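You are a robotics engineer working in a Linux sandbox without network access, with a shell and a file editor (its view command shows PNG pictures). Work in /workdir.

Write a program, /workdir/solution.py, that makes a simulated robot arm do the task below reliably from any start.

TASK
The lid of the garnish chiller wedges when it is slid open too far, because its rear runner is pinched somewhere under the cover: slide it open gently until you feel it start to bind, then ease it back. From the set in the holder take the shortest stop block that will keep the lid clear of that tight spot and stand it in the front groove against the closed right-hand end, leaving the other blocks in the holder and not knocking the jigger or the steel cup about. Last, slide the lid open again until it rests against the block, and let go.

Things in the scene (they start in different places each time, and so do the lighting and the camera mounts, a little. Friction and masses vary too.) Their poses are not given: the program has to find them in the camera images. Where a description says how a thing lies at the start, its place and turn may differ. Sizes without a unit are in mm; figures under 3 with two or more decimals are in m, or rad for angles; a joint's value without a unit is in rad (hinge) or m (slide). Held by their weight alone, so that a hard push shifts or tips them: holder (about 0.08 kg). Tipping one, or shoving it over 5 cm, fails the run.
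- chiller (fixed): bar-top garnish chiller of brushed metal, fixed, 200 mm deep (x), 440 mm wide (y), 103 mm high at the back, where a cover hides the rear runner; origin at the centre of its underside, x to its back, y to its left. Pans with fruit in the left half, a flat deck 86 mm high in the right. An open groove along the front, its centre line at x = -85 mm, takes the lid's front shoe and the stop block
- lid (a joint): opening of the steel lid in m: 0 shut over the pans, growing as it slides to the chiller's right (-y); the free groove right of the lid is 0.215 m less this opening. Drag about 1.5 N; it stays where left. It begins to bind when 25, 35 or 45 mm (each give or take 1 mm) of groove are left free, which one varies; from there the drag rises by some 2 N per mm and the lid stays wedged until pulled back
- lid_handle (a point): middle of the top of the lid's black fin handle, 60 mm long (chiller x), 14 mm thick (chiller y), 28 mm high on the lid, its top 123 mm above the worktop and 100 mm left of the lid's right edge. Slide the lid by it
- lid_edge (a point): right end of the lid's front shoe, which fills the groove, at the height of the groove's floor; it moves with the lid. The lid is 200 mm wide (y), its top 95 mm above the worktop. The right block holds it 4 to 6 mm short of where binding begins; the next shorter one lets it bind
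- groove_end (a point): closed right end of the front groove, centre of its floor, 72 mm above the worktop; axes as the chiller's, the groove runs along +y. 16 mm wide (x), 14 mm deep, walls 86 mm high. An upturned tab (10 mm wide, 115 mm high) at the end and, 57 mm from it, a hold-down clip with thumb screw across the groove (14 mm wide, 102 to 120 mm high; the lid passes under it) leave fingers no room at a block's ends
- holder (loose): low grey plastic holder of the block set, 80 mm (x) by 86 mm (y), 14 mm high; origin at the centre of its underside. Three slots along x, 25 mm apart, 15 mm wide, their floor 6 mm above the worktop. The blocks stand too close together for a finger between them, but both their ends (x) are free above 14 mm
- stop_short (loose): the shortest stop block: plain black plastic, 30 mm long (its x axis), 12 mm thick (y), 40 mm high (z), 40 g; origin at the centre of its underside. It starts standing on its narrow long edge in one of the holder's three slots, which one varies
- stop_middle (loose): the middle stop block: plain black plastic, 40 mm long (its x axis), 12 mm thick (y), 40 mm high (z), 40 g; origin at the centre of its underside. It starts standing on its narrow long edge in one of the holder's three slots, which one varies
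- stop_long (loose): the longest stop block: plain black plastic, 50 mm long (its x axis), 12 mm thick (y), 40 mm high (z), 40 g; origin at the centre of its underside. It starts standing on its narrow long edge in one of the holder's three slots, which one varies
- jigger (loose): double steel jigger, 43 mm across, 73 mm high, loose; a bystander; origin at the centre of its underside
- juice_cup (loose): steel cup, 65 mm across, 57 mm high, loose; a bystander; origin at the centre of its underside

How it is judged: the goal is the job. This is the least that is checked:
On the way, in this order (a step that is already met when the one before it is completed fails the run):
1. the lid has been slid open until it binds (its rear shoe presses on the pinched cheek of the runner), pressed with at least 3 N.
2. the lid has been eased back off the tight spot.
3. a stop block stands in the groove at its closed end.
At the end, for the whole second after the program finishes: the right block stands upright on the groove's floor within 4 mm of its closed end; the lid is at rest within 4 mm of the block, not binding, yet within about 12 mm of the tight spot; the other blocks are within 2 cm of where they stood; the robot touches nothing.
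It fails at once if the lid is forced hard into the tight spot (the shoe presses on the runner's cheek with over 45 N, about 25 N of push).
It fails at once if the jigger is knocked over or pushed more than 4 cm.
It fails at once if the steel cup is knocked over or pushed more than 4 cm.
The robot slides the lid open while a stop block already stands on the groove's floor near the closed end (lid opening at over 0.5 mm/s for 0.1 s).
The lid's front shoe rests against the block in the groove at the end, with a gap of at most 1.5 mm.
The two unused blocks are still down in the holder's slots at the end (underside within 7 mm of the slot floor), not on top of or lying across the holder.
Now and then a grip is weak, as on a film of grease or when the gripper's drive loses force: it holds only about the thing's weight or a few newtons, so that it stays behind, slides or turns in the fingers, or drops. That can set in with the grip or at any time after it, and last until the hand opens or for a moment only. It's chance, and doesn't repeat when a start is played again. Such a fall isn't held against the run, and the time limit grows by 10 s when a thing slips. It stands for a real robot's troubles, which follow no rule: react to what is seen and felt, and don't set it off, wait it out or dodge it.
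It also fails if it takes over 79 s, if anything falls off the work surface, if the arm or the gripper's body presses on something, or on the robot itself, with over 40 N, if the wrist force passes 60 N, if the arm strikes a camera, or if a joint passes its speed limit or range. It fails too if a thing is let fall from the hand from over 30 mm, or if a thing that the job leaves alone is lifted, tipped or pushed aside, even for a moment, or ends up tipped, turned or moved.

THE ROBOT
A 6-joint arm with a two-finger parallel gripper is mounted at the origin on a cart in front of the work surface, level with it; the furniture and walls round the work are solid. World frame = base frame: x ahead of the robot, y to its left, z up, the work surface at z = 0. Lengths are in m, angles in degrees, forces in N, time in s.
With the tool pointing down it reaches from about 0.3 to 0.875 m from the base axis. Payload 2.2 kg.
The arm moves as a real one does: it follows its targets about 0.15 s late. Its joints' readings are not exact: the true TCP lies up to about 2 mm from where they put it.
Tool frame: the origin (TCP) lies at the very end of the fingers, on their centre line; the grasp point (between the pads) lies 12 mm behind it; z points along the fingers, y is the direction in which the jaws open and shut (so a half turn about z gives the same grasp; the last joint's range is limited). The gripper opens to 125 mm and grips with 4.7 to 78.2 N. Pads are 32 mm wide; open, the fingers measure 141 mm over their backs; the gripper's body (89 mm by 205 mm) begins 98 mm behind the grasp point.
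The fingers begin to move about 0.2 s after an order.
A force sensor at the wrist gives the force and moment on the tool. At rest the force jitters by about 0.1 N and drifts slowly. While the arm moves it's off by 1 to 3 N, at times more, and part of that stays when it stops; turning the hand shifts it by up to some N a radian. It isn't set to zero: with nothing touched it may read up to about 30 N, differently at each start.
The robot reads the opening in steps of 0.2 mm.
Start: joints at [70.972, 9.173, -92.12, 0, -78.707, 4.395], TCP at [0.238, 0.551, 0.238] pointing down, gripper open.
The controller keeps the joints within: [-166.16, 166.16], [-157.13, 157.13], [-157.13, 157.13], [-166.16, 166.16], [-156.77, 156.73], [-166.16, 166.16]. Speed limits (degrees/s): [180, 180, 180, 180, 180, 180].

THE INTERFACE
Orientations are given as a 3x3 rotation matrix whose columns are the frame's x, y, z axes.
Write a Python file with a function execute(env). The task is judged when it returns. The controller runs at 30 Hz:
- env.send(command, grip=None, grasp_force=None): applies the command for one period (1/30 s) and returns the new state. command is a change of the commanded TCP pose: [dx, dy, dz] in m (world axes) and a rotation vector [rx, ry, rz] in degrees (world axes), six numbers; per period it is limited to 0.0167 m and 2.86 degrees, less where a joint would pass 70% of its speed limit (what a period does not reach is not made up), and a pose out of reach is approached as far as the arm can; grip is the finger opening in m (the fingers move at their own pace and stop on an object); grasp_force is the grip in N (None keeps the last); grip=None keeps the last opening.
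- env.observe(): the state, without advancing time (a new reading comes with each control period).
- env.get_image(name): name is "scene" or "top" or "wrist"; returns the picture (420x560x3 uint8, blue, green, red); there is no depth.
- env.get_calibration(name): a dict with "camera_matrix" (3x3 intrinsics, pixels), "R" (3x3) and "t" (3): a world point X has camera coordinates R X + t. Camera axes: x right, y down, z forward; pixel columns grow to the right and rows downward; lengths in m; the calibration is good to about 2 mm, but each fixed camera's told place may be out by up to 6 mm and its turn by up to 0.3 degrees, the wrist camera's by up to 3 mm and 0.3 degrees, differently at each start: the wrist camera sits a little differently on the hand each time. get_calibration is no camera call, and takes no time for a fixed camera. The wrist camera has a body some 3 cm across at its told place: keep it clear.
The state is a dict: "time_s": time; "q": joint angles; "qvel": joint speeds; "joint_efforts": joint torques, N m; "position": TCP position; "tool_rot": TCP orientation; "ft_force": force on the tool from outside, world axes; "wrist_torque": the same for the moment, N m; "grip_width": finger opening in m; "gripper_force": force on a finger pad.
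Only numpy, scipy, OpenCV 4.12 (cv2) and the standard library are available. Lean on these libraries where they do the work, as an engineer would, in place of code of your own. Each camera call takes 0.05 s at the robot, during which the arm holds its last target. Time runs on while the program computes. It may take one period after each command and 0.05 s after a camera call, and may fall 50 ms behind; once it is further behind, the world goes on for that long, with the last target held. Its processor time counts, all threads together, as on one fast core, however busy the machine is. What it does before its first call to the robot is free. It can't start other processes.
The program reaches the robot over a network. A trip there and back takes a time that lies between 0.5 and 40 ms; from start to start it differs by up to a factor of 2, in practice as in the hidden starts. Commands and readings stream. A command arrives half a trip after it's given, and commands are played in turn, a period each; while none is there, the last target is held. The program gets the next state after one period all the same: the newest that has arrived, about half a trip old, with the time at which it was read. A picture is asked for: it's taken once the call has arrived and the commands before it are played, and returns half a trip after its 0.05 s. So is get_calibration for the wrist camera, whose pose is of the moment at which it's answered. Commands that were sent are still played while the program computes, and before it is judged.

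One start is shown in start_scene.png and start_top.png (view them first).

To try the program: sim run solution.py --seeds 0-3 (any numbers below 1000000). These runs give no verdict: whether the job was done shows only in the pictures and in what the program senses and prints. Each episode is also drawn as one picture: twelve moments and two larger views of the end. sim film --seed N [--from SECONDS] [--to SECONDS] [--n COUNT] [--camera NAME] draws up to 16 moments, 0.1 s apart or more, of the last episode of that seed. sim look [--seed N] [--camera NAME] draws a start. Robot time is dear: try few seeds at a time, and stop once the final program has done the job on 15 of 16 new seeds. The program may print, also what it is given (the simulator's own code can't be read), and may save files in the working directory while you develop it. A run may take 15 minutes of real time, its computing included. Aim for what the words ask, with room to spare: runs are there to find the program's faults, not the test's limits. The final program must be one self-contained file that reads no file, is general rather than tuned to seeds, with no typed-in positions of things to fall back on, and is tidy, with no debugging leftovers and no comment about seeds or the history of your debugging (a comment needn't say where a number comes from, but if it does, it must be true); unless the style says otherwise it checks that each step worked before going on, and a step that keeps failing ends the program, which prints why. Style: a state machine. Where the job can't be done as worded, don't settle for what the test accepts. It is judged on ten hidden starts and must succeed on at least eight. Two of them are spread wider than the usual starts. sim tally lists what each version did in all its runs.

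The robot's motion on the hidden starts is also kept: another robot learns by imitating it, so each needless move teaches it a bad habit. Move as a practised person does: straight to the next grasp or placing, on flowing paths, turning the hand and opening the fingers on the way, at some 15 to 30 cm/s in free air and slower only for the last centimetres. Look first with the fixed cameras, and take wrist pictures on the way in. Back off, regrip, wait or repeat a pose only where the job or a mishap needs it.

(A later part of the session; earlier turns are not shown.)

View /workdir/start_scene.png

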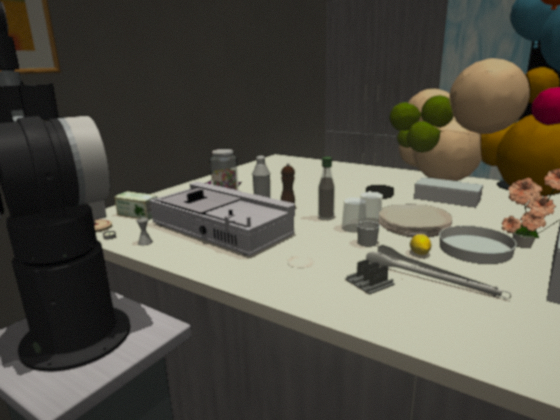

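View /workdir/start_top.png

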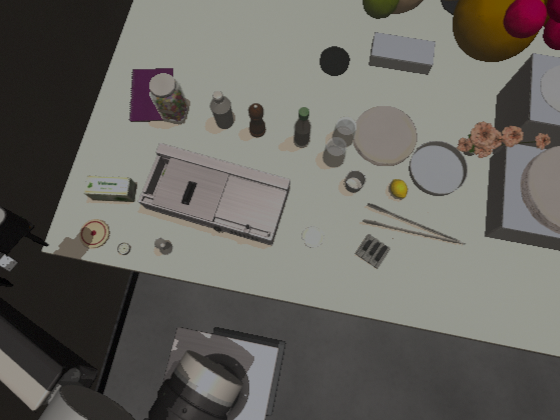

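```bash
cd /workdir; cat > solution.py <<'E'
"""Feel where the chiller's lid binds, fit the right stop block, and slide the lid up to it.

A block can leave the holder only gripped by its ends and enter the groove only gripped by its
sides, so it is stood on the chiller's deck in between while the hand turns round it.

Things are found by the outlines of their black parts: the handle, the thumb screw over the
groove and the blocks. The top camera places them roughly, the wrist camera finely.

Lengths are in mm and angles in degrees; metres appear only at the robot's interface.
The chiller frame used here has the chiller's axes and its origin under the groove's closed end.
"""
import itertools
from collections import Counter
from dataclasses import dataclass, replace

import cv2
import numpy as np
from scipy.optimize import least_squares
from scipy.spatial.transform import Rotation

cv2.setNumThreads(1)

# Robot
PERIOD = 1 / 30
LAG_PERIODS = 4
PICTURE_TIME = 0.05
START_TCP = (238.3, 550.6, 238.3)
PAD_HALF_WIDTH = 16
PALM_EDGE = (27.5, 0, -127)     # tool frame; the hand fills the wrist picture below this point
FREE_SPEED = 200                # mean over a stroke, per second; the peak is 1.5 times as high
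TURN_SPEED = 54
CREEP_SPEED = 14
GRIP_FORCE = 18
DOWN = np.array([0, 0, -1.0])

# Chiller
GROOVE_FLOOR, DECK, LID_TOP, HANDLE_TOP = 72, 86, 95, 123
BODY_X, BODY_Y = (-15, 185), (-15, 425)
CLIP_Y, SCREW_Y = 57, 64
HANDLE_X, HANDLE_TO_EDGE, HANDLE_THICKNESS = 55, 100, 14
FULL_GROOVE = 215
BIND_SLOPE = 2.0                # N per mm
BLOCK_MARGIN = 5                # the right block is this much longer than the groove left at binding

# Blocks and holder
LENGTHS = (30, 40, 50)
THICKNESS, HEIGHT = 12, 40
SLOT_FLOOR, SLOT_PITCH, HOLDER_TOP = 6, 25, 14
HOLDER_X, HOLDER_Y = (-40, 40), (-43, 43)

# Handling
HANDLE_GRIP_Z = 105
NARROW_OPENING = 40
END_GRIP_DEPTH, SIDE_GRIP_DEPTH = 25, 20
CARRY_Z, SEARCH_Z = 162, 235
MAX_VISITS = 5


class Abort(Exception):
    """The job cannot be finished."""


class Setback(Exception):
    """A step did not work; the state machine goes on at `state`."""

    def __init__(self, state, why):
        super().__init__(why)
        self.state = state


# ---------------------------------------------------------------- geometry

@dataclass
class Frame:
    """A level frame on the worktop."""
    x: float
    y: float
    yaw: float

    @property
    def xy(self):
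        return np.array([self.x, self.y])

    @property
    def pose(self):
        return np.array([self.x, self.y, self.yaw])

    @property
    def axes(self):
        c, s = np.cos(np.radians(self.yaw)), np.sin(np.radians(self.yaw))
        return np.array([[c, s], [-s, c]])

    def world(self, points):
        points = np.array(points, float)
        points[..., :2] = points[..., :2] @ self.axes + self.xy
        return points

    def local(self, points):
        return (np.asarray(points)[..., :2] - self.xy) @ self.axes.T

    def at(self, x, y, turn=0):
        return Frame(*self.world([x, y]), self.yaw + turn)

    def shifted(self, shift):
        return Frame(*(self.xy + shift), self.yaw)

    def distance(self, points, xs, ys):
        """Signed distance of points from a rectangle of this frame; negative inside."""
        low, high = np.transpose([xs, ys])
        local = self.local(points)
        return np.maximum(low - local, local - high).max(-1)


@dataclass
class Block:
    """A stop block at rest: its size along the frame's axes, and the height of its underside."""
    frame: Frame
    size: tuple
    bottom: float

    @property
    def top(self):
        return self.bottom + self.size[2]

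    @property
    def upright(self):
        return self.size[1] == THICKNESS

    def shape(self):
        """The part that can be seen; in the holder the ribs hide the foot."""
        x, y, _ = self.size
        foot = max(self.bottom, SLOT_FLOOR + 4) if self.bottom == SLOT_FLOOR else self.bottom
        return [self.frame.world(box((-x / 2, x / 2), (-y / 2, y / 2), (foot, self.top)))]


def box(xs, ys, zs):
    return np.array(list(itertools.product(xs, ys, zs)), float)


def grid(xs, ys, z):
    x, y = np.meshgrid(xs, ys, indexing="ij")
    return np.dstack([x, y, np.full(x.shape, float(z))])


def nearest_turn(yaw, reference):
    """Of the yaws half a turn apart, the one nearest to the reference."""
    return yaw + 180 * round((reference - yaw) / 180)


def handle_shape(frame):
    """The black base plate and the fin with its rounded top, as convex solids."""
    plate = box((-38, 38), (-13, 13), (LID_TOP, LID_TOP + 2))
    fin = np.r_[box((-30, 30), (-7, 7), (LID_TOP, HANDLE_TOP - 4)), box((-27, 27), (-4, 4), (HANDLE_TOP,))]
    return [frame.world(plate), frame.world(fin)]


def screw_shape(xy):
    angles = np.linspace(0, 2 * np.pi, 16, endpoint=False)
    rim = xy + 6 * np.c_[np.cos(angles), np.sin(angles)]
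    return [np.array([[*point, z] for z in (112, 120) for point in rim])]


def finger_shapes(width):
    """Pad and finger of each side, in the tool frame."""
    inner, across = width / 2, (-PAD_HALF_WIDTH, PAD_HALF_WIDTH)
    pad = box((-14.9, 14.9), (inner, inner + 2.9), (-3.1, -45))
    finger = np.r_[box(across, (inner + 2.9, inner + 6.9), (-3,)), box(across, (inner + 4, inner + 19), (-100,))]
    return [part * [1, side, 1] for side in (1, -1) for part in (pad, finger)]


def block_set(holder, order, offsets=(0, 0, 0)):
    """The blocks of lengths `order` in the holder's slots, each offset along its slot."""
    return [Block(holder.at(offset, slot * SLOT_PITCH), (length, THICKNESS, HEIGHT), SLOT_FLOOR)
            for slot, length, offset in zip((-1, 0, 1), order, offsets)]


def shapes_of(blocks):
    return [solid for block in blocks for solid in block.shape()]


def chiller_from(handle, screw):
    """The chiller frame and the free length of groove, from the places of handle and screw."""
    span = handle - screw
    along = np.sqrt(span @ span - HANDLE_X ** 2)
    yaw = np.degrees(np.arctan2(span[1], span[0]) - np.arctan2(along, HANDLE_X))
    return Frame(*screw, yaw).at(0, -SCREW_Y), along + SCREW_Y - HANDLE_TO_EDGE


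# ---------------------------------------------------------------- vision

def fill(canvas, outlines, value):
    for points in outlines:
        cv2.fillConvexPoly(canvas, cv2.convexHull(np.round(points * 16).astype(np.int32)), value, shift=4)
    return canvas


@dataclass
class Camera:
    matrix: np.ndarray
    rot: np.ndarray
    origin: np.ndarray

    @classmethod
    def from_calibration(cls, calibration):
        rot = np.array(calibration["R"])
        return cls(np.array(calibration["camera_matrix"]), rot, -rot.T @ np.array(calibration["t"]) * 1000)

    def carried_by(self, position, rot):
        return Camera(self.matrix, self.rot @ rot.T, position + rot @ self.origin)

    def project(self, points):
        rays = (points - self.origin) @ (self.matrix @ self.rot).T
        return rays[..., :2] / rays[..., 2:]

    def flatten(self, points, z):
        """Where the lines of sight through the points meet the level z."""
        rays = points - self.origin
        return self.origin[:2] + rays[..., :2] * (z - self.origin[2]) / rays[..., 2:]

    def locate(self, pixel, z):
        return self.flatten(self.origin + np.linalg.solve(self.matrix @ self.rot, [*pixel, 1]), z)

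    def paint(self, canvas, solids):
        return fill(canvas, map(self.project, solids), 1)


class View:
    """A picture with its camera and a mask of what is hidden.

    `tick` is called between pieces of work, so that the arm can go on moving.
    """

    def __init__(self, image, camera, hidden=None, tick=lambda: None):
        gray = cv2.cvtColor(image, cv2.COLOR_BGR2GRAY).astype(np.float32)
        self.gray = cv2.GaussianBlur(gray, (0, 0), 0.6)
        self.camera = camera
        self.hidden = np.zeros(gray.shape, np.uint8) if hidden is None else hidden
        self.tick = tick

    def read(self, pixels, layer=None):
        pixels = pixels.astype(np.float32)
        return cv2.remap(self.gray if layer is None else layer, pixels[..., 0], pixels[..., 1],
                         cv2.INTER_LINEAR, borderMode=cv2.BORDER_REPLICATE)

    def plan(self, points, layer=None):
        return self.read(self.camera.project(points), layer)

    def match(self, centre, ground, choices):
        """Which choice of black solids on the solid `ground` fits best near `centre`, and its shift."""
        cell, half, slack = 1.5, 44, 14
        steps = cell * np.arange(-half - slack, half + slack + 1)
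        points = grid(centre[0] + steps, centre[1] + steps, centre[2])
        region, hidden = np.log(self.plan(points) + 10), self.plan(points, self.hidden) > 0
        region[hidden] = region.mean()

        def drawn(solids):
            cells = [(self.camera.flatten(solid, centre[2]) - centre[:2])[:, ::-1] / cell + half for solid in solids]
            return fill(np.zeros((2 * half + 1,) * 2, np.float32), cells, 1)

        mask, matches = drawn([ground]), []
        for index, solids in enumerate(choices):
            scores = cv2.matchTemplate(region, 1 - drawn(solids), cv2.TM_CCOEFF_NORMED, mask=mask)
            _, score, _, (j, i) = cv2.minMaxLoc(np.nan_to_num(scores, posinf=0, neginf=0))
            matches.append((score, index, i, j))
        self.tick()
        _, index, i, j = max(matches)
        return index, cell * (np.array([i, j]) - slack)

    def outline(self, solids):
        """Samples of the solids' visible outline: weights on their corners, and outward normals."""
        corners = self.camera.project(np.vstack(solids))
        weights, normals, first = [], [], 0
        for solid in solids:
            own = corners[first:first + len(solid)].astype(np.float32)
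            hull = first + cv2.convexHull(own, returnPoints=False)[:, 0]
            first += len(solid)
            for a, b in zip(hull, np.roll(hull, -1)):
                side = corners[b] - corners[a]
                length = max(np.hypot(*side), 1e-6)
                count = int(min(length / 2.5 + 0.7, 40))
                weight = np.zeros((count, len(corners)))
                weight[:, b] = (np.arange(count) + 0.5) / max(count, 1)
                weight[:, a] = 1 - weight[:, b]
                weights.append(weight)
                normals.append(np.tile([side[1] / length, -side[0] / length], (count, 1)))
        weights, normals = np.vstack(weights), np.vstack(normals)
        covered = np.pad(self.camera.paint(self.hidden.copy(), solids), 1, constant_values=1)
        outside = np.round(weights @ corners + 3 * normals).astype(int) + 1
        column, row = np.clip(outside, 0, np.array(covered.shape[::-1]) - 1).T
        free = covered[row, column] == 0
        return weights[free], normals[free]

    def edges(self, points, normals, reach):
        """Offsets along the normals to the strongest step out of black, and which steps are clear."""
        offsets = np.arange(-reach - 3, reach + 3.1, 0.5)
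        profiles = self.read(points[:, None] + offsets[:, None] * normals[:, None])
        steps = np.log((profiles[:, 10:-2] + 10) / (profiles[:, 2:-10] + 10))
        best = steps.argmax(1)
        window = np.take_along_axis(profiles, best[:, None] + np.arange(13), 1)
        dark, light = window[:, :3].mean(1, keepdims=True), window[:, -3:].mean(1, keepdims=True)
        inside = np.clip((light - window) / np.maximum(light - dark, 1), 0, 1).sum(1)
        return offsets[best] + (inside - 0.5) / 2, steps.max(1) > 0.15

    def fit(self, shape, guess, reaches):
        """Fit the outline of the black solids shape(params), searching `reaches` pixels in turn.

        Returns the parameters and the share of the visible outline that lies on edges.
        """
        params, share = np.array(guess, float), 0.0
        count = len(params)
        for reach in reaches:
            solids = shape(params)
            weights, normals = self.outline(solids)
            if len(weights) < 3 * count:
                return params, 0.0
            points = weights @ self.camera.project(np.vstack(solids))
            offsets, clear = self.edges(points, normals, reach)
            moves = [weights @ self.camera.project(np.vstack(shape(params + step))) - points for step in np.eye(count)]
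            # A weak pull towards the guess holds whatever the picture leaves open.
            slopes = np.r_[np.column_stack([(move * normals).sum(1) for move in moves])[clear], 0.1 * np.eye(count)]
            wanted = np.r_[offsets[clear], np.zeros(count)]
            result = least_squares(lambda step: slopes @ step - wanted, np.zeros(count), lambda step: slopes.copy(),
                                   loss="soft_l1", f_scale=reach / 10, xtol=1e-3, ftol=1e-3, max_nfev=15)
            params = params + result.x
            share = np.sum(np.abs(result.fun[:-count]) < 1.5) / len(weights)
        self.tick()
        return params, share

    def dark_patches(self):
        """Outlines of the patches darker than their surroundings, at several levels of darkness."""
        for level in (18, 26, 36, 48, 62, 80):
            dark = ((self.gray < level) & (self.hidden == 0)).astype(np.uint8)
            for operation in (cv2.MORPH_OPEN, cv2.MORPH_CLOSE):
                dark = cv2.morphologyEx(dark, operation, np.ones((3, 3), np.uint8))
            for contour in cv2.findContours(dark, cv2.RETR_EXTERNAL, cv2.CHAIN_APPROX_SIMPLE)[0]:
                if 250 < cv2.contourArea(contour) < 9000:
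                    yield contour.astype(np.float32)


def search_worktop(view, z, shade, yaws):
    """The best match within the arm's reach of a pattern shade(|x|, |y|) at level z, or None."""
    cell, half = 3, 54
    xs, ys = np.arange(250, 900, cell), np.arange(-700, 600, cell)
    plan = view.plan(grid(xs, ys, z))
    patch = grid(*[np.arange(-half, half + 1, cell)] * 2, 0)
    matches = []
    for yaw in yaws:
        x, y = np.abs(Frame(0, 0, yaw).local(patch)).transpose(2, 0, 1)
        pattern = cv2.GaussianBlur(shade(x, y).astype(np.float32), (0, 0), 0.8)
        _, score, _, (j, i) = cv2.minMaxLoc(cv2.matchTemplate(plan, pattern, cv2.TM_CCOEFF_NORMED))
        matches.append((score, xs[i] + half, ys[j] + half, yaw))
    score, *pose = max(matches)
    return Frame(*pose) if score > 0.78 else None


def find_chiller(view):
    """The chiller frame and the free length of groove in the top picture."""
    handle = search_worktop(view, 100, lambda x, y: (x > 39) | (y > 13), range(-50, 51, 5))
    if handle is None:
        raise Setback("survey", "the lid's handle is not in the top picture")
    handle = Frame(*view.fit(lambda pose: handle_shape(Frame(*pose)), handle.pose, (2, 1))[0])
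    farthest = FULL_GROOVE + HANDLE_TO_EDGE - SCREW_Y + 5
    strip = handle.world(grid(np.arange(-10, 11) - HANDLE_X, -np.arange(110, farthest), 116))
    lightness = cv2.GaussianBlur(view.plan(strip), (0, 0), 2.5)
    screw = strip[np.unravel_index(lightness.argmin(), lightness.shape)]
    return chiller_from(handle.xy, screw[:2])


def find_holder(view):
    def shade(x, y):
        blocks = (x < 23) & (y < 35) & (np.abs(y - SLOT_PITCH / 2) > 5)
        return np.where(blocks, 0, np.where((x < 41) & (y < 44), 0.4, 1))

    holder = search_worktop(view, 25, shade, range(-90, 90, 5))
    if holder is None:
        raise Setback("survey", "the holder is not in the top picture")
    return holder


def match_block_set(view, holder):
    """The holder, placed better, and the order of the blocks' lengths in it."""
    orders = list(itertools.permutations(LENGTHS))
    index, shift = view.match(np.r_[holder.xy, 25], holder.world(box(HOLDER_X, HOLDER_Y, (0, HOLDER_TOP))),
                              [shapes_of(block_set(holder, order)) for order in orders])
    return holder.shifted(shift), orders[index]


def fit_block(view, block, reaches):
    pose, share = view.fit(lambda pose: replace(block, frame=Frame(*pose)).shape(), block.frame.pose, reaches)
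    return replace(block, frame=Frame(*pose)), share


def centroid(polygon):
    moments = cv2.moments(polygon)
    return np.array([moments["m10"], moments["m01"]]) / moments["m00"]


def find_loose_block(view, length, can_rest):
    """The block of this length, resting on any face wherever can_rest(block) allows, and its score."""
    sizes = {(length, THICKNESS, HEIGHT), (length, HEIGHT, THICKNESS)}
    if length != HEIGHT:
        sizes.add((THICKNESS, HEIGHT, length))
    levels = (0, SLOT_FLOOR, HOLDER_TOP, SLOT_FLOOR + HEIGHT, GROOVE_FLOOR, DECK, LID_TOP)

    def overlap(block, patch):
        outline = cv2.convexHull(view.camera.project(block.shape()[0]).astype(np.float32))
        hull = cv2.convexHull(patch)
        common = cv2.intersectConvexConvex(outline, hull)[0] * cv2.contourArea(patch) / cv2.contourArea(hull)
        return common / (cv2.contourArea(outline) + cv2.contourArea(patch) - common)

    guesses = []
    for patch, size, level in itertools.product(view.dark_patches(), sorted(sizes), levels):
        frame = Frame(*view.camera.locate(centroid(patch), level + size[2] / 2), 0)
        if can_rest(Block(frame, size, level)):
            turned = [Block(frame.at(0, 0, yaw), size, level) for yaw in range(0, 180, 12)]
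            guesses.append(max(((overlap(block, patch), block) for block in turned), key=lambda pair: pair[0]))
    found = [(None, 0.0)]
    for likeness, guess in sorted(guesses, key=lambda pair: -pair[0])[:12]:
        block, share = fit_block(view, guess, (5, 3, 2))
        found.append((block, (share + likeness) / 2))
    return max(found, key=lambda pair: pair[1])


def calibrate_on_fingers(image, camera, width):
    """Correct the wrist camera's place and roll in the tool frame from the finger tips it sees."""
    fingers = finger_shapes(width)
    tips = camera.project(np.vstack([finger[:4] for finger in fingers[1::2]]))
    hidden = np.ones(image.shape[:2], np.uint8)
    hidden[:int(tips[:, 1].max()) + 20, int(tips[:, 0].min()) + 3:int(tips[:, 0].max()) - 2] = 0

    def shape(params):
        return [Frame(*params[:3]).world(part) + [0, 0, params[3]] for part in fingers]

    (x, y, roll, z), share = View(image, camera, hidden).fit(shape, np.zeros(4), (10, 4, 2))
    if share < 0.5:
        raise Setback("survey", "the finger tips are not clear in the wrist picture")
    back = Rotation.from_euler("z", -roll, degrees=True).as_matrix()
    return camera.carried_by(-back @ [x, y, z], back)


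# ---------------------------------------------------------------- motion

@dataclass(eq=False)
class Stroke:
    """A smooth change of the hand's pose. Strokes add up, so overlapping ones round the corners."""
    change: np.ndarray
    periods: int
    elapsed: int = 0

    @property
    def seconds(self):
        return self.periods * PERIOD

    @property
    def share(self):
        return min(self.elapsed / self.periods, 1.0)

    @property
    def remainder(self):
        return self.change * (1 - self.share ** 2 * (3 - 2 * self.share))


def hand_rotation(yaw, tilt):
    return Rotation.from_euler("ZYX", [yaw, tilt, 180], degrees=True)


class Arm:
    """Streams the hand's pose (x, y, z, yaw, tilt about the jaws' axis) and reads the sensors."""

    def __init__(self, env):
        self.env = env
        self.state = env.observe()
        self.states = [self.state]
        rot = np.array(self.state["tool_rot"])
        self.goal = np.array([*START_TCP, np.degrees(np.arctan2(rot[1, 0], rot[0, 0])), 0.0])
        self.sent = self.goal.copy()
        self.strokes = []
        self.opening = self.width
        self.held_width = self.on_slip = None
        self.camera = None

    @property
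    def position(self):
        return np.array(self.state["position"]) * 1000

    @property
    def width(self):
        return self.state["grip_width"] * 1000

    @property
    def frame(self):
        """Where the strokes under way will leave the hand."""
        return Frame(*self.goal[[0, 1, 3]])

    @property
    def grip_is_weak(self):
        return all(state["gripper_force"] < 0.6 * GRIP_FORCE for state in self.states[-2:])

    def force(self, first, last=None):
        """The force on the hand over a span of past readings, sensor offset included.

        The offset turns with the hand, so the readings are pooled in the tool frame.
        """
        in_tool = [np.array(state["tool_rot"]).T @ state["ft_force"] for state in self.states[first:last]]
        return np.array(self.state["tool_rot"]) @ np.median(in_tool, 0)

    def move(self, to=None, z=None, tilt=None, speed=FREE_SPEED, seconds=0.3):
        """Begin a stroke to the frame `to`, the height `z` and the `tilt`, of at least `seconds`."""
        to = to or self.frame
        goal = np.array([to.x, to.y, self.goal[2] if z is None else z, to.yaw, self.goal[4] if tilt is None else tilt])
        change, self.goal = goal - self.goal, goal
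        seconds = max(seconds, np.linalg.norm(change[:3]) / speed, np.linalg.norm(change[3:]) / TURN_SPEED)
        self.strokes.append(Stroke(change, int(np.ceil(seconds / PERIOD))))
        return self.strokes[-1]

    def step(self):
        for stroke in self.strokes:
            stroke.elapsed += 1
        self.strokes = [stroke for stroke in self.strokes if stroke.share < 1]
        target = self.goal - sum(stroke.remainder for stroke in self.strokes)
        turn = hand_rotation(*target[3:]) * hand_rotation(*self.sent[3:]).inv()
        command = np.r_[(target - self.sent)[:3] / 1000, turn.as_rotvec(degrees=True)]
        self.state = self.env.send(command, grip=self.opening / 1000, grasp_force=GRIP_FORCE)
        self.states.append(self.state)
        self.sent = target
        if self.held_width and abs(self.width - self.held_width) > 2.5:
            self.held_width = None
            raise Setback(self.on_slip, "the grip has slipped")

    def keep_moving(self):
        if self.strokes:
            self.step()

    def run(self, stroke, share=1.0, then=0):
        """Play until the stroke has had that share of its time, and `then` periods more."""
        while stroke.share < share:
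            self.step()
        for _ in range(then):
            self.step()

    def halt(self):
        self.goal, self.strokes = self.sent.copy(), []

    def feel(self, direction, limit, force):
        """Finish the strokes and creep on along `direction`, by up to `limit`, until resisted.

        Resistance is a rise of `force` over the recent readings; more is needed at speed, where
        the sensor is less true. On contact the hand stops where it is.
        Returns the rise that stopped it, or 0.
        """
        along = np.r_[direction, 0, 0]
        start = self.force(-8)
        crept, ramp = 0.0, 0.0
        while self.strokes or crept < limit:
            if all(stroke.share > 0.8 for stroke in self.strokes):
                ramp = min(ramp + 0.25, 1.0)
            advance = min(ramp * CREEP_SPEED * PERIOD, limit - crept)
            self.goal, crept = self.goal + advance * along, crept + advance
            self.step()
            now = self.force(-2)
            rise = max((self.force(-26, -9) - now) @ direction, (start - now) @ direction - 6)
            speed = np.linalg.norm(self.position - np.array(self.states[-5]["position"]) * 1000) / (4 * PERIOD)
            if rise > force + speed / 25:
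                self.halt()
                self.goal -= along * ((self.goal[:3] - self.position) @ direction)
                return rise
        return 0

    def close(self):
        """Close the fingers until they grip or stand still."""
        self.opening = 0
        for periods in range(45):
            self.step()
            still = abs(self.state["grip_width"] - self.states[-4]["grip_width"]) < 0.0003
            if self.state["gripper_force"] > 0.8 * GRIP_FORCE or (still and periods > 10):
                return

    def close_on(self, width, on_slip):
        """Grip something `width` wide, and watch that grip from then on."""
        self.close()
        if abs(self.width - width) > 2:
            raise Setback(on_slip, f"the fingers closed to {self.width:.1f} mm, not {width} mm")
        self.held_width, self.on_slip = self.width, on_slip

    def let_go(self, opening):
        """Open the fingers, and return once they are clear of what they held."""
        clear = min(self.width + 4, opening - 1)
        self.opening, self.held_width = opening, None
        for _ in range(45):
            self.step()
            if self.width > clear:
                return
        raise Abort("the fingers do not open")

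    def mount_camera(self):
        """Find the wrist camera's pose in the tool frame; the arm must be at rest."""
        told = Camera.from_calibration(self.env.get_calibration("wrist"))
        self.state = self.env.observe()
        rot = np.array(self.state["tool_rot"])
        in_tool = told.carried_by(-rot.T @ self.position, rot.T)
        self.camera = calibrate_on_fingers(self.env.get_image("wrist"), in_tool, self.width)

    def hand_mask(self, width):
        mask = self.camera.paint(np.zeros((420, 560), np.uint8), finger_shapes(width))
        mask[int(self.camera.project(np.array(PALM_EDGE))[1]):] = 1
        return cv2.dilate(mask, np.ones((7, 7), np.uint8))

    def sees(self, solids):
        """Whether the solids are in the wrist camera's view, well clear of the hand."""
        camera = self.camera.carried_by(self.position, np.array(self.state["tool_rot"]))
        mask = np.pad(self.hand_mask(self.width)[1:-1, 1:-1], 1, constant_values=1)
        column, row = np.clip(camera.project(np.vstack(solids)), 0, np.array(mask.shape[::-1]) - 1).astype(int).T
        return not cv2.dilate(mask, np.ones((17, 17), np.uint8))[row, column].any()

    def look(self):
        """A wrist picture, posed between the readings before and after it."""
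        before = self.state
        image = self.env.get_image("wrist")
        after = self.state = self.env.observe()
        share = 1 - PICTURE_TIME / max(after["time_s"] - before["time_s"], PICTURE_TIME)
        position, rot, width = ((1 - share) * np.array(before[key]) + share * np.array(after[key])
                                for key in ("position", "tool_rot", "grip_width"))
        camera = self.camera.carried_by(position * 1000, rot)
        return View(image, camera, self.hand_mask(width * 1000), self.keep_moving)


# ---------------------------------------------------------------- the job

class Job:
    """The state machine. Each state checks its own result and returns the next state's name.

    survey > take_handle > feel_bind > ease_back > pick_block > stand_block > regrip_block
    > insert_block > take_handle > slide_to_block. The other states follow a mishap.
    """

    def __init__(self, env):
        self.env = env
        self.arm = Arm(env)
        self.chiller = self.holder = None
        self.free = None            # length of groove right of the lid
        self.bind_at = None         # that length where the lid begins to bind
        self.lid_step = "feel_bind"
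        self.order = None           # lengths of the blocks, slot by slot
        self.length = None
        self.block, self.others = None, []
        self.visits = Counter()

    def run(self):
        state = "survey"
        while state != "done":
            self.visits[state] += 1
            if self.visits[state] > MAX_VISITS:
                raise Abort(f"step '{state}' keeps failing")
            print(f"{self.arm.state['time_s']:5.1f} s  {state}")
            try:
                state = getattr(self, state)()
            except Setback as setback:
                print(f"         setback: {setback}")
                state = setback.state
        print(f"Done: the lid rests against the {self.length} mm block.")

    # -- what is known of the scene

    @property
    def handle(self):
        return self.chiller.at(HANDLE_X, self.free + HANDLE_TO_EDGE)

    @property
    def screw(self):
        return self.chiller.world([0, SCREW_Y])

    @property
    def rightwards(self):
        return np.r_[-self.chiller.axes[1], 0]

    def free_at(self, handle_place):
        return self.chiller.local(handle_place)[1] - HANDLE_TO_EDGE

    def see_handle(self, view):
        guess = self.handle
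        _, shift = view.match(np.r_[guess.xy, LID_TOP], guess.world(box((-50, 50), (-22, 22), (LID_TOP,))),
                              [handle_shape(guess)])
        pose, share = view.fit(lambda pose: handle_shape(Frame(*pose)), guess.shifted(shift).pose, (5, 3, 2))
        return Frame(*pose) if share > 0.6 else None

    def see_screw(self, view, guess):
        place, share = view.fit(screw_shape, guess, (10, 4, 2))
        return place if share > 0.6 else None

    def place_groove(self, view):
        """Tie the chiller frame to the thumb screw, which stands on the groove's centre line."""
        screw = self.see_screw(view, self.screw)
        if screw is not None:
            handle = self.handle
            self.chiller = self.chiller.shifted(screw - self.screw)
            self.free = self.free_at(handle.xy)

    # -- the lid

    def survey(self):
        view = View(self.env.get_image("top"), Camera.from_calibration(self.env.get_calibration("top")))
        self.chiller, self.free = find_chiller(view)
        self.holder, self.order = match_block_set(view, find_holder(view))
        self.arm.mount_camera()
        return "take_handle"

    def take_handle(self):
        arm = self.arm
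        arm.opening = NARROW_OPENING
        across = arm.move(self.handle)
        arm.run(across, 0.5)
        arm.move(z=HANDLE_TOP + 9, seconds=across.seconds / 2 + 0.5)
        arm.run(across, then=2)
        handle = self.see_handle(arm.look())
        if handle is None:
            raise Setback("leave_handle", "the handle is not where it should be")
        if self.visits["feel_bind"] == 0:
            self.chiller = handle.at(-HANDLE_X, -self.free - HANDLE_TO_EDGE)
        self.free = self.free_at(handle.xy)
        arm.move(self.handle, seconds=0.35)
        arm.move(z=HANDLE_GRIP_Z, seconds=0.6)
        if arm.feel(DOWN, 0, 6):
            raise Setback("leave_handle", "a finger has met the top of the handle")
        arm.close_on(HANDLE_THICKNESS, "leave_handle")
        return self.lid_step

    def leave_handle(self):
        """After a slip or a miss: open and rise, to take the handle afresh."""
        arm = self.arm
        arm.halt()
        arm.let_go(NARROW_OPENING + 20)
        self.free = self.free_at(arm.position)
        arm.run(arm.move(z=CARRY_Z, seconds=0.6))
        return "take_handle"

    def slide_open(self, slow_from, limit, force):
        """Slide the lid open, creeping from `slow_from` to `limit` of free groove, until resisted."""
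        if self.free > slow_from:
            self.arm.move(self.chiller.at(HANDLE_X, slow_from + HANDLE_TO_EDGE), speed=85, seconds=0.5)
        rise = self.arm.feel(self.rightwards, min(self.free, slow_from) - limit, force)
        self.free = self.free_at(self.arm.position)
        return rise

    def feel_bind(self):
        rise = self.slide_open(max(LENGTHS) + 5, min(LENGTHS) - 20, 4.5)
        if not rise:
            raise Abort("the lid does not bind anywhere")
        self.bind_at = self.free + rise / BIND_SLOPE
        if self.bind_at > max(LENGTHS):
            raise Setback("feel_bind", "the lid dragged before the tight spot")
        print(f"         the lid binds with {self.bind_at:.1f} mm of groove free")
        self.lid_step = "ease_back"
        return "ease_back"

    def ease_back(self):
        arm = self.arm
        arm.run(arm.move(self.chiller.at(HANDLE_X, self.bind_at + 27 + HANDLE_TO_EDGE), seconds=0.8))
        arm.let_go(NARROW_OPENING)
        self.free = self.free_at(arm.position)
        if self.free < self.bind_at + 18:
            raise Setback("leave_handle", "the lid has not come back")
        self.lid_step = "slide_to_block"
        return "pick_block" if self.block is None else "find_block"

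    def slide_to_block(self):
        arm = self.arm
        rise = self.slide_open(self.length + 6, self.length - 7, 4)
        if not rise or self.free < self.length - 3:
            self.lid_step = "ease_back"
            raise Setback("ease_back", "the lid has not met the block")
        if self.free > self.length + 2.5:
            raise Setback("slide_to_block", "the lid has stopped short of the block")
        arm.let_go(NARROW_OPENING)
        arm.run(arm.move(z=CARRY_Z, seconds=0.7), then=LAG_PERIODS)
        return "done"

    # -- the block

    def right_length(self):
        return min(LENGTHS, key=lambda length: abs(length - BLOCK_MARGIN - self.bind_at))

    def measure_groove_again(self, stroke):
        """In passing, measure from handle to screw more finely than the top camera did."""
        while stroke.share < 0.7 and not self.arm.sees(screw_shape(self.screw)):
            self.arm.step()
        view = self.arm.look()
        handle = self.see_handle(view)
        screw = handle and self.see_screw(view, self.screw + handle.xy - self.handle.xy)
        if screw is not None:
            error = chiller_from(handle.xy, screw)[1] - self.free
            self.chiller = self.chiller.at(0, -error)
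            self.free, self.bind_at = self.free + error, self.bind_at + error

    def grasp_in_holder(self):
        """The hand's frame for the right block's ends, with the fingers clear of its neighbours."""
        outwards = 4 * (self.order.index(self.right_length()) - 1)
        block = next(block for block in self.blocks_in_holder if block.size[0] == self.right_length())
        grasp = block.frame.at(0, outwards, 90)
        return replace(grasp, yaw=nearest_turn(grasp.yaw, self.chiller.yaw - 10))

    def pick_block(self):
        arm = self.arm
        self.blocks_in_holder = block_set(self.holder, self.order)
        arm.run(arm.move(z=CARRY_Z, seconds=0.6), 0.45)
        across = arm.move(self.grasp_in_holder())
        if self.length is None and abs(self.right_length() - BLOCK_MARGIN - self.bind_at) > 2:
            self.measure_groove_again(across)
        self.length = self.right_length()
        arm.opening = self.length + 22
        arm.run(across, 0.7)
        arm.move(z=SLOT_FLOOR + HEIGHT + 25, seconds=0.3 * across.seconds + 0.75)
        arm.run(across, then=3)

        view = arm.look()
        holder, order = match_block_set(view, self.holder)
        params, share = view.fit(lambda p: shapes_of(block_set(Frame(*p[:3]), order, p[3:] - p[3:].mean())),
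                                 np.r_[holder.pose, 0, 0, 0], (8, 4, 2))
        if share < 0.55:
            raise Setback("pick_block", "the blocks are not clear in the wrist picture")
        self.holder, self.order = Frame(*params[:3]), order
        self.blocks_in_holder = block_set(self.holder, order, params[3:] - params[3:].mean())
        self.others = list(self.blocks_in_holder)
        self.block = self.others.pop(order.index(self.length))

        arm.run(arm.move(self.grasp_in_holder(), seconds=0.5), 0.5)
        arm.move(z=self.block.top - END_GRIP_DEPTH, seconds=0.9)
        if arm.feel(DOWN, 0, 5):
            raise Setback("pick_block", "a finger has met the top of a block")
        self.grip_and_lift(self.length, 24)
        return "stand_block"

    def grip_and_lift(self, width, height):
        """Grip the block and begin to lift it gently; if the grip feels weak, set it back and regrip."""
        arm = self.arm
        for _ in range(MAX_VISITS):
            arm.close_on(width, "find_block")
            low, self.grip_height = arm.goal[2], arm.position[2] - self.block.bottom
            self.grasp = self.block.frame.local(arm.position), arm.goal[3] - self.block.frame.yaw
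            rise = arm.move(z=low + height, speed=36, seconds=0.4)
            while rise.share < 0.65 and not arm.grip_is_weak:
                arm.step()
            if not arm.grip_is_weak:
                return
            print("         the grip is weak: setting the block back")
            arm.halt()
            arm.move(z=low)
            arm.feel(DOWN, 0, 4)
            arm.let_go(width + 12)
        raise Abort("the grip stays weak")

    def hand_for(self, frame, near_yaw):
        """The hand's frame that brings the held block to `frame`, or to that turned by half a turn."""
        offset, turn = self.grasp
        return replace(frame, yaw=nearest_turn(frame.yaw, near_yaw - turn)).at(*offset, turn)

    def carry(self, hand):
        """Lift the held block over everything on the chiller and bring it most of the way to `hand`."""
        arm = self.arm
        rise = arm.move(z=HANDLE_TOP + 15 + self.grip_height, seconds=0.6)
        arm.run(rise, 0.45)
        arm.run(arm.move(hand, seconds=0.8), 0.75)

    def set_on_deck(self, height):
        """Lower the block, which hangs `height` below the finger tips, until it meets the deck."""
        self.arm.move(z=DECK + height + 4, seconds=0.9)
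        self.arm.feel(DOWN, 9, 3.5)
        self.arm.let_go(self.arm.width + 20)

    def stand_block(self):
        spot = self.chiller.at(HANDLE_X, CLIP_Y / 2 if self.length == max(LENGTHS) else self.length / 2 + 4, 90)
        self.carry(self.hand_for(spot, self.chiller.yaw))
        self.set_on_deck(self.grip_height)
        self.block = replace(self.block, frame=spot, bottom=DECK)
        return "regrip_block"

    def side_grasp(self):
        """The hand's frame for the block's sides, far enough along it to clear the groove's tab."""
        frame = self.block.frame
        frame = replace(frame, yaw=nearest_turn(frame.yaw, self.chiller.yaw + 30))
        return frame.at(max(0, PAD_HALF_WIDTH + 3 - self.length / 2), 0)

    def regrip_block(self):
        """Turn the open hand round the standing block, and take it by its sides."""
        arm = self.arm
        turn = arm.move(self.side_grasp(), self.block.top - SIDE_GRIP_DEPTH)
        arm.run(turn, 0.7)
        arm.opening = NARROW_OPENING
        arm.run(turn)
        view = arm.look()
        self.block, share = fit_block(view, self.block, (7, 3, 2))
        if share < 0.6:
            raise Setback("find_block", "the block is not standing where it was put")
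        self.place_groove(view)
        arm.move(self.side_grasp(), seconds=0.2)
        self.grip_and_lift(THICKNESS, 8)
        return "insert_block"

    def insert_block(self):
        arm = self.arm
        gap = min(3.0, (CLIP_Y - self.length) / 2)

        def hand_at(gap):
            return self.hand_for(self.chiller.at(0, gap + self.length / 2, 90), self.chiller.yaw + 90)

        ends = self.chiller.local(self.block.shape()[0])[:, 1]
        in_line = abs(arm.goal[3] - hand_at(gap).yaw) < 8 and 0 < ends.min() and ends.max() < CLIP_Y
        if in_line and self.block.bottom >= GROOVE_FLOOR:
            across = arm.move(hand_at(gap), seconds=0.75)
        else:
            self.carry(hand_at(gap))
            across = arm.strokes[-1]
        arm.run(across, then=2)
        self.place_groove(arm.look())

        # Hang the block in the groove, slide it to the closed end, and only then set it down.
        arm.move(hand_at(gap), seconds=0.2)
        arm.move(z=GROOVE_FLOOR + self.grip_height + 3, speed=50, seconds=0.7)
        if arm.feel(DOWN, 0, 3.5):
            arm.run(arm.move(z=arm.goal[2] + 4), then=LAG_PERIODS)
        arm.feel(self.rightwards, gap + 5, 2)
        arm.move(arm.frame.shifted(self.chiller.axes[1]), seconds=0.2)
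        arm.feel(DOWN, arm.goal[2] - GROOVE_FLOOR - self.grip_height + 5, 4)
        arm.let_go(NARROW_OPENING)

        rise = arm.move(z=CARRY_Z - 10, seconds=0.7)
        arm.run(rise, 0.25)
        seated = Block(self.chiller.at(0, self.length / 2, 90), self.block.size, GROOVE_FLOOR)
        self.block, share = fit_block(arm.look(), seated, (6, 3, 2))
        if share < 0.5 or not self.is_seated(self.block):
            raise Setback("find_block", "the block is not standing at the groove's end")
        arm.run(rise, 0.55)
        return "take_handle"

    def is_seated(self, block):
        x, y = self.chiller.local(block.frame.xy)
        return block.upright and block.bottom == GROOVE_FLOOR and abs(x) < 3 and abs(y - self.length / 2) < 3

    # -- a block that has slipped or fallen

    def can_rest(self, block):
        """Whether there is a surface at this block's place and level."""
        xy = block.frame.xy
        x, y = self.chiller.local(xy)
        chiller, holder = self.chiller.distance(xy, BODY_X, BODY_Y), self.holder.distance(xy, HOLDER_X, HOLDER_Y)
        flat = block.size[2] == THICKNESS
        return {0: chiller > 0 and holder > -5,
                SLOT_FLOOR: holder < 0 and not flat,
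                HOLDER_TOP: holder < 5,
                SLOT_FLOOR + HEIGHT: holder < 0 and flat,
                GROOVE_FLOOR: abs(x) < 4 and 0 < y < self.free and not flat,
                DECK: chiller < 3 and y < self.free + 3 and (abs(x) > 4 or flat),
                LID_TOP: chiller < 3 and y > self.free - 15}[block.bottom]

    def room_at(self, hand, z, opening):
        """How far the open fingers and the gripper's body stay from what is known to stand about."""
        fingers = grid(np.linspace(-16, 16, 5), np.outer((-1, 1), opening / 2 + np.array([0, 10])).ravel(), z)
        body = grid(np.linspace(-45, 45, 7), np.linspace(-102, 102, 15), z + 110)
        points = hand.world(np.r_[fingers.reshape(-1, 3), body.reshape(-1, 3)])
        lid = (self.free, self.free + 200)
        things = [(self.chiller, BODY_X, BODY_Y, DECK), (self.chiller, BODY_X, lid, LID_TOP),
                  (self.chiller, (-5, 5), (-6, 0), 115), (self.chiller, (-19, 8), (CLIP_Y, CLIP_Y + 14), 120),
                  (self.handle, (-30, 30), (-7, 7), HANDLE_TOP), (self.holder, HOLDER_X, HOLDER_Y, HOLDER_TOP)]
        things += [(b.frame, (-b.size[0] / 2, b.size[0] / 2), (-6, 6), b.top) for b in self.others]
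        return min(frame.distance(points[points[:, 2] < top], xs, ys).min(initial=15) for frame, xs, ys, top in things)

    def find_block(self):
        """Look for the block from above, and choose what to do with it."""
        arm = self.arm
        lost_at = arm.position[:2]
        arm.halt()
        if arm.opening == 0:
            arm.close()
            if arm.width > 3:
                arm.move(z=3, speed=40)
                arm.feel(DOWN, 0, 4)
            arm.let_go(arm.width + 12)
        rise = arm.move(z=SEARCH_Z, seconds=0.9)
        arm.run(rise, 0.6)
        arm.opening = 120

        known = handle_shape(self.handle) + screw_shape(self.screw) + shapes_of(self.others)
        sightings = []
        for place in (lost_at, self.chiller.world([0, -70]), self.chiller.world([-70, 40]), self.holder.xy):
            arm.move(Frame(*place, np.clip(arm.goal[3], -100, 90)).at(-15, 0), tilt=0)
            while arm.strokes:
                arm.step()
            arm.run(rise, then=LAG_PERIODS)
            view = arm.look()
            view.hidden |= cv2.dilate(view.camera.paint(np.zeros_like(view.hidden), known), np.ones((3, 3), np.uint8))
            sightings.append(find_loose_block(view, self.length, self.can_rest))
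            if sightings[-1][1] > 0.8:
                break
        block, score = max(sightings, key=lambda sighting: sighting[1])
        if score < 0.5:
            raise Abort("the block is lost")
        self.block = block
        if self.is_seated(block):
            return "take_handle"
        if not block.upright:
            return "fetch_block"
        return "pick_block" if block.bottom == SLOT_FLOOR else "reach_block"

    def reach(self, hand, z, opening, tilt=0):
        """Bring the open hand down to a grasp from above, and stop if a finger meets anything."""
        arm = self.arm
        arm.opening = opening
        across = arm.move(hand, tilt=tilt, seconds=0.6)
        arm.run(across, 0.7)
        arm.run(arm.move(z=max(z + 35, HANDLE_TOP + 12), seconds=0.3 * across.seconds + 0.3), 0.7)
        arm.move(z=z, speed=90, seconds=0.8)
        arm.feel(DOWN, 0, 4)

    def reach_block(self):
        self.reach(self.side_grasp(), self.block.top - SIDE_GRIP_DEPTH, NARROW_OPENING)
        return "regrip_block"

    def fetch_block(self):
        """Take a fallen block to the deck, where there is room to lean the hand."""
        block = self.block
        z = max(block.bottom + 2.5, block.top - SIDE_GRIP_DEPTH)
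        grasps = [(replace(block.frame, yaw=nearest_turn(block.frame.yaw + turn, self.chiller.yaw - 30)), width)
                  for turn, width in ((90, block.size[0]), (0, block.size[1]))]
        hand, width = max(grasps, key=lambda grasp: self.room_at(grasp[0], z, grasp[1] + 14))
        self.reach(hand, z, width + 14)
        self.grip_and_lift(width, 15)
        spot = self.chiller.at(HANDLE_X + 10, 20)
        self.carry(self.hand_for(spot, self.chiller.yaw - 45))
        self.set_on_deck(self.grip_height)
        self.block = replace(block, frame=spot, bottom=DECK)
        return "right_block"

    def right_block(self):
        """Stand a fallen block up: grip it with the hand leaning one way, set it down leaning the other."""
        arm = self.arm
        width, _, height = self.block.size
        arm.run(arm.move(z=self.block.top + 30, seconds=0.6), then=LAG_PERIODS)
        self.block, share = fit_block(arm.look(), self.block, (12, 5, 2))
        if share < 0.6:
            raise Setback("find_block", "the block is not lying where it was put")

        # The pads' lowest corner goes to the half of the block that will be uppermost.
        corner = PAD_HALF_WIDTH * np.sqrt(0.5)
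        ahead, above = corner - 10, max(1.5, height - 22) + corner
        hand = self.block.frame.at(0, -ahead, -90)
        self.reach(hand, DECK + above, width + 16, tilt=-45)
        self.grip_and_lift(width, 15)
        arm.run(arm.move(z=DECK + 50, seconds=0.6), 0.6)
        stand = self.chiller.at(HANDLE_X + 10, 20)
        arm.run(arm.move(stand.at(0, height / 2 - above, -90), tilt=45, seconds=2.2), 0.9)
        self.set_on_deck(HEIGHT / 2 - ahead)
        arm.run(arm.move(z=CARRY_Z, seconds=0.7), 0.7)
        self.block = Block(stand.at(0, 0, 90 if width == THICKNESS else 0), (self.length, THICKNESS, HEIGHT), DECK)
        return "reach_block"


def execute(env):
    try:
        Job(env).run()
    except Abort as reason:
        print(f"Stopped: {reason}")
E
cat > diag.py <<'E'
_fit=sol.View.fit
def fit(self,shape,guess,reaches):
    p,s=_fit(self,shape,guess,reaches)
    who=sys._getframe(1).f_code.co_name
    if sys._getframe(2).f_code.co_name!='find_loose_block' and who not in('find_chiller',): print('      fit',who,p-np.array(guess),round(s,2))
    return p,s
sol.View.fit=fit
_feel=sol.Arm.feel
def feel(self,d,l,f):
    r=_feel(self,d,l,f);j=JOB[0]
    if r or l: print('      feel',sys._getframe(1).f_code.co_name,round(r,1),np.r_[j.chiller.local(self.position),self.position[2]])
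    return r
sol.Arm.feel=feel
_flb=sol.find_loose_block
def flb(*a):
    t=time.process_time();r=_flb(*a);print('      loose',r,round(time.process_time()-t,2));return r
sol.find_loose_block=flb
JOB=[None]
_run=sol.Job.run
def run(self):
    JOB[0]=self
    try: _run(self)
    finally:
        q=np.array([s['q'] for s in self.arm.states]);print('      bind',self.bind_at,'free',self.free,'q',q.min(0).round(),q.max(0).round(),'err',self.arm.position-self.arm.goal[:3])
sol.Job.run=run
E
sed -i "s#^if os.path.exists('/workdir/hook.py')#exec(open('/workdir/diag.py').read())\n&#" dev.py
cat > t4.py <<'E'
import solution as S,pickle,re,numpy as np,time
files=re.findall(r'/workdir/d/g_\d+.pkl',open('d/g_index.txt').read())
for i,f in enumerate(files):
    d=pickle.load(open(f,'rb'));t=time.time()
    v=S.View(d['top'][0],S.Camera.from_calibration(d['top'][1]));h=S.find_holder(v);t=time.time()
    print(i,S.match_block_set(v,h),round(time.time()-t,3))
E
python3 t4.py; sim run dev.py --seeds 4-7
```

```text
0 (Frame(x=np.float64(416.5), y=np.float64(-269.5), yaw=-15), (30, 50, 40)) 0.022
1 (Frame(x=np.float64(514.0), y=np.float64(-287.5), yaw=10), (30, 50, 40)) 0.023
2 (Frame(x=np.float64(470.5), y=np.float64(-277.0), yaw=-20), (40, 50, 30)) 0.023
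3 (Frame(x=np.float64(572.5), y=np.float64(-298.0), yaw=25), (50, 30, 40)) 0.022
4 (Frame(x=np.float64(439.0), y=np.float64(-316.0), yaw=0), (50, 40, 30)) 0.023
5 (Frame(x=np.float64(410.5), y=np.float64(-434.5), yaw=-10), (50, 30, 40)) 0.024
6 (Frame(x=np.float64(398.5), y=np.float64(-311.5), yaw=25), (30, 50, 40)) 0.024
7 (Frame(x=np.float64(464.5), y=np.float64(-256.0), yaw=-15), (40, 50, 30)) 0.024
8 (Frame(x=np.float64(481.0), y=np.float64(-326.5), yaw=15), (40, 30, 50)) 0.024
9 (Frame(x=np.float64(628.0), y=np.float64(-269.5), yaw=-5), (50, 30, 40)) 0.024
10 (Frame(x=np.float64(502.0), y=np.float64(-313.0), yaw=-30), (40, 30, 50)) 0.025
11 (Frame(x=np.float64(458.5), y=np.float64(-328.0), yaw=20), (30, 40, 50)) 0.024
12 (Frame(x=np.float64(584.5), y=np.float64(-263.5), yaw=0), (30, 40, 50)) 0.025
13 (Frame(x=np.float64(455.5), y=np.float64(-371.5), yaw=5), (50, 30, 40)) 0.025
14 (Frame(x=np.float64(407.5), y=np.float64(-259.0), yaw=30), (30, 50, 40)) 0.025
15 (Frame(x=np.float64(424.0), y=np.float64(-355.0), yaw=0), (30, 50, 40)) 0.026
16 (Frame(x=np.float64(427.0), y=np.float64(-263.5), yaw=0), (30, 50, 40)) 0.026
17 (Frame(x=np.float64(445.0), y=np.float64(-401.5), yaw=-10), (50, 40, 30)) 0.023
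18 (Frame(x=np.float64(491.5), y=np.float64(-247.0), yaw=0), (40, 30, 50)) 0.023
19 (Frame(x=np.float64(509.5), y=np.float64(-427.0), yaw=0), (30, 50, 40)) 0.023
20 (Frame(x=np.float64(422.5), y=np.float64(-184.0), yaw=-10), (50, 30, 40)) 0.019
21 (Frame(x=np.float64(457.0), y=np.float64(-304.0), yaw=-5), (30, 50, 40)) 0.022
22 (Frame(x=np.float64(589.0), y=np.float64(-250.0), yaw=30), (40, 50, 30)) 0.023
23 (Frame(x=np.float64(556.0), y=np.float64(-266.5), yaw=25), (30, 50, 40)) 0.024
seed 4: ran (27.28 s, 0.09 s of it while the program computed)
  peaks (forces smoothed over 0.04 s; joint_speed as a share of its limit): {'wrist_N': 12.12, 'joint_speed': 0.52}
  printed:
      0.0 s  survey
          fit calibrate_on_fingers [ 0.78  0.45 -0.24  3.02] 1.0
      0.1 s  take_handle
          fit see_handle [ 0.33 -0.75  0.24] 1.0
      4.4 s  feel_bind
          feel slide_open 4.9 [ 55.88 141.67 105.58]
             the lid binds with 44.1 mm of groove free
      6.6 s  ease_back
      7.7 s  pick_block
          fit pick_block [-0.79  1.17  3.83  0.24  0.91 -1.16] 0.97
     12.0 s  stand_block
          feel set_on_deck 4.9 [ 60.09  29.16 101.76]
     14.9 s  regrip_block
          fit fit_block [ 0.81 -0.68  0.42] 0.99
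          fit see_screw [ 0.65 -1.06] 1.0
     17.3 s  insert_block
          fit see_screw [ 0.09 -0.32] 0.94
          feel insert_block 2.6 [-0.87 24.77 94.83]
          feel insert_block 5.4 [ 1.03 25.01 91.8 ]
          fit fit_block [ 1.17 -1.3   0.83] 0.97
     20.9 s  take_handle
          fit see_handle [0.2  0.48 0.11] 0.94
     23.7 s  slide_to_block
          feel slide_open 4.8 [ 55.54 150.6  105.54]
    Done: the lid rests against the 50 mm block.
          bind 44.13863149640335 free 50.598380932012844 q [ -33.   -4. -114.   -0.  -79.  -92.] [ 71.  17. -93.   0. -55.  57.] err [ 0.82  0.04 -0.66]
    /workdir/d/r_78497.pkl
seed 5: ran (29.81 s, 0.07 s of it while the program computed)
  peaks (forces smoothed over 0.04 s; joint_speed as a share of its limit): {'wrist_N': 9.62, 'joint_speed': 0.51}
  printed:
      0.0 s  survey
          fit calibrate_on_fingers [2.33 1.33 0.11 1.55] 1.0
      0.1 s  take_handle
          fit see_handle [-0.59 -0.12  0.31] 1.0
      4.2 s  feel_bind
          feel slide_open 4.9 [ 55.75 121.55 105.59]
             the lid binds with 24.0 mm of groove free
      8.2 s  ease_back
      9.3 s  pick_block
          fit pick_block [-1.48  0.55  0.12  1.68  0.9  -2.67] 0.8
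     14.2 s  stand_block
          feel set_on_deck 6.1 [ 56.11  19.43 101.75]
     17.5 s  regrip_block
          fit fit_block [ 0.19 -1.13  1.68] 0.94
          fit see_screw [-0.04 -1.25] 1.0
     19.8 s  insert_block
          fit see_screw [ 0.21 -0.05] 1.0
          feel insert_block 2.5 [-0.45 18.6  94.6 ]
          feel insert_block 7.2 [ 1.6  18.6  91.77]
          fit fit_block [ 1.9  -1.72  1.75] 0.8
     23.4 s  take_handle
          fit see_handle [-0.55  0.44 -0.1 ] 0.95
     26.2 s  slide_to_block
          feel slide_open 4.6 [ 55.48 130.35 105.52]
    Done: the lid rests against the 30 mm block.
          bind 24.026285208490002 free 30.34567871652567 q [ -42.    2. -107.   -0.  -79.  -94.] [ 71.  21. -92.   0. -56.  58.] err [ 0.84  0.05 -0.62]
    /workdir/d/r_47163.pkl
seed 6: ran (26.91 s, 0.11 s of it while the program computed)
  peaks (forces smoothed over 0.04 s; joint_speed as a share of its limit): {'wrist_N': 11.77, 'joint_speed': 0.52}
  printed:
      0.0 s  survey
          fit calibrate_on_fingers [-0.16  1.32 -0.09 -1.55] 0.99
      0.2 s  take_handle
          fit see_handle [ 1.07 -0.64  0.32] 1.0
      3.8 s  feel_bind
          feel slide_open 5.1 [ 55.72 143.27 105.65]
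             the lid binds with 45.8 mm of groove free
      5.7 s  ease_back
      6.8 s  pick_block
          fit pick_block [ 0.43  0.54 -0.91  0.66 -2.4   1.68] 0.97
     11.5 s  stand_block
          feel set_on_deck 4.4 [ 56.2   28.99 101.73]
     14.5 s  regrip_block
          fit fit_block [ 1.04 -0.68  1.15] 0.88
          fit see_screw [0.75 1.23] 1.0
     16.9 s  insert_block
          fit see_screw [0.18 0.03] 0.94
          feel insert_block 3.6 [ 0.79 24.68 96.08]
          feel insert_block 6.3 [ 0.67 25.04 92.52]
          fit fit_block [ 0.66 -1.4   0.87] 0.79
     20.5 s  take_handle
          fit see_handle [ 0.81 -0.55 -0.02] 0.93
     23.3 s  slide_to_block
          feel slide_open 4.7 [ 55.35 150.21 105.49]
    Done: the lid rests against the 50 mm block.
          bind 45.841152862575456 free 50.21330824048064 q [ -33.   -6. -120.   -0.  -79.  -87.] [ 71.  10. -93.   0. -54.  33.] err [ 0.79  0.18 -0.69]
    /workdir/d/r_8088.pkl
seed 7: ran (69.75 s, 1.47 s of it while the program computed)
  peaks (forces smoothed over 0.04 s; joint_speed as a share of its limit): {'wrist_N': 29.86, 'joint_speed': 0.7}
  printed:
      0.0 s  survey
          fit calibrate_on_fingers [-0.1  -0.2  -0.2  -0.32] 1.0
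      0.2 s  take_handle
          fit see_handle [ 0.24 -1.08  0.26] 0.99
      4.0 s  feel_bind
          feel slide_open 5.0 [ 55.96 122.57 105.53]
             the lid binds with 25.1 mm of groove free
      7.8 s  ease_back
      8.9 s  pick_block
          fit pick_block [ 0.54  0.14  0.73 -1.85 -1.14  3.06] 0.73
             setback: the fingers closed to 39.8 mm, not 30 mm
     12.7 s  find_block
          feel find_block 7.3 [ -46.28 -220.29   21.73]
          loose (Block(frame=Frame(x=457.06590402772036, y=-282.37645762167716, yaw=74.53098347419109), size=(12, 40, 30), bottom=14), 0.8045577859038187) 0.13
     14.4 s  fetch_block
          feel set_on_deck 6.2 [ 65.2   20.28 104.99]
     20.0 s  right_block
          fit fit_block [-2.9   0.28  0.82] 0.6
          feel set_on_deck 3.7 [ 63.15  13.03 134.93]
     27.4 s  reach_block
     31.5 s  regrip_block
          fit fit_block [-2.68 -1.11  7.89] 0.72
          fit see_screw [0.72 0.74] 1.0
     32.5 s  insert_block
          fit see_screw [ 0.08 -0.27] 1.0
          feel insert_block 5.8 [ 10.19  22.46 115.78]
          feel insert_block 2.3 [  8.85  22.35 120.48]
          feel insert_block 4.4 [  8.91  22.81 120.38]
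          fit fit_block [ 0.42 -4.05 -8.76] 0.3
             setback: the block is not standing at the groove's end
     35.7 s  find_block
          loose (Block(frame=Frame(x=535.1035993804808, y=-66.01950628078164, yaw=49.40986863665695), size=(30, 40, 12), bottom=86), 0.7612904952392788) 0.14
          loose (Block(frame=Frame(x=537.4468007475248, y=-61.52769483515801, yaw=61.8181342521829), size=(12, 40, 30), bottom=86), 0.6104382626350797) 0.18
          loose (Block(frame=Frame(x=538.213627792103, y=-68.51279819999382, yaw=57.68105748876308), size=(30, 40, 12), bottom=86), 0.672744686764759) 0.08
          loose (Block(frame=Frame(x=481.3530878986146, y=-282.368420709235, yaw=170.44118933446975), size=(30, 40, 12), bottom=14), 0.6227643318127254) 0.09
     39.9 s  fetch_block
          feel reach 10.5 [  3.77   6.15 114.82]
             setback: the grip has slipped
     42.0 s  find_block
          feel find_block 13.5 [ -0.49   6.05 113.73]
          loose (Block(frame=Frame(x=491.2700203048114, y=-224.69133527764723, yaw=74.35964173406197), size=(12, 40, 30), bottom=6), 0.7048047157890281) 0.12
          loose (Block(frame=Frame(x=502.3166176567371, y=-164.17254101311778, yaw=141.4374275264697), size=(30, 12, 40), bottom=0), 0.5711770164658742) 0.13
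          loose (Block(frame=Frame(x=533.5405804689161, y=-66.96229763815467, yaw=58.67139534118518), size=(30, 40, 12), bottom=86), 0.6721484128944413) 0.14
          loose (Block(frame=Frame(x=284.35779482034627, y=-303.30901596771696, yaw=89.96245921212866), size=(30, 12, 40), bottom=0), 0.7102136614450997) 0.14
     46.6 s  reach_block
     49.0 s  regrip_block
          fit fit_block [-2.43  8.41  0.06] 0.34
             setback: the block is not standing where it was put
     49.4 s  find_block
          loose (Block(frame=Frame(x=303.97791209802295, y=-295.0799201518728, yaw=-0.9946564485101779), size=(30, 40, 12), bottom=0), 0.2922712479868337) 0.1
          loose (Block(frame=Frame(x=538.5751572833573, y=-59.10278994063454, yaw=71.79290619339625), size=(12, 40, 30), bottom=72), 0.5944065618711971) 0.16
          loose (Block(frame=Frame(x=534.6114188360094, y=-66.7697656103825, yaw=56.21629526144675), size=(30, 40, 12), bottom=86), 0.6680562571766642) 0.12
          loose (Block(frame=Frame(x=442.2187938116392, y=-246.38115672014393, yaw=-14.03388269422689), size=(30, 40, 12), bottom=46), 0.4882090145954478) 0.16
     54.8 s  fetch_block
          feel reach 10.5 [  2.06   4.48 108.12]
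             setback: the fingers closed to 22.3 mm, not 40 mm
     59.7 s  find_block
          feel find_block 7.8 [ -1.56   6.77 103.97]
          loose (Block(frame=Frame(x=535.8822076880874, y=-43.38934449728955, yaw=138.4478009541893), size=(12, 40, 30), bottom=72), 0.6711846636105707) 0.11
          loose (Block(frame=Frame(x=535.0455000953425, y=-35.60721068677426, yaw=47.26431267968121), size=(30, 12, 40), bottom=72), 0.5988181851296499) 0.16
          loose (Block(frame=Frame(x=535.7073527119719, y=115.03982938382092, yaw=77.18763657218742), size=(30, 12, 40), bottom=0), 0.5320445774170298) 0.09
          loose (Block(frame=Frame(x=498.25134614753557, y=-246.57690622569254, yaw=76.9973835459819), size=(30, 12, 40), bottom=6), 0.6410139165352715) 0.19
     64.8 s  fetch_block
          feel reach 13.1 [ 4.64 28.12 95.14]
             setback: the fingers closed to 26.0 mm, not 12 mm
          bind 25.075962457544776 free 48.604218766457734 q [ -41.  -17. -131.  -39. -101. -132.] [ 71.  38. -68.  41. -53. 134.] err [ 0.53 -0.23 -0.24]
    Stopped: step 'find_block' keeps failing
    /workdir/d/r_87365.pkl
seed 4 drawn, picture: /workdir/pics/film_38_4.png
seed 5 drawn, picture: /workdir/pics/film_38_5.png
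seed 6 drawn, picture: /workdir/pics/film_38_6.png
seed 7 drawn, picture: /workdir/pics/film_38_7.png
4 run
```

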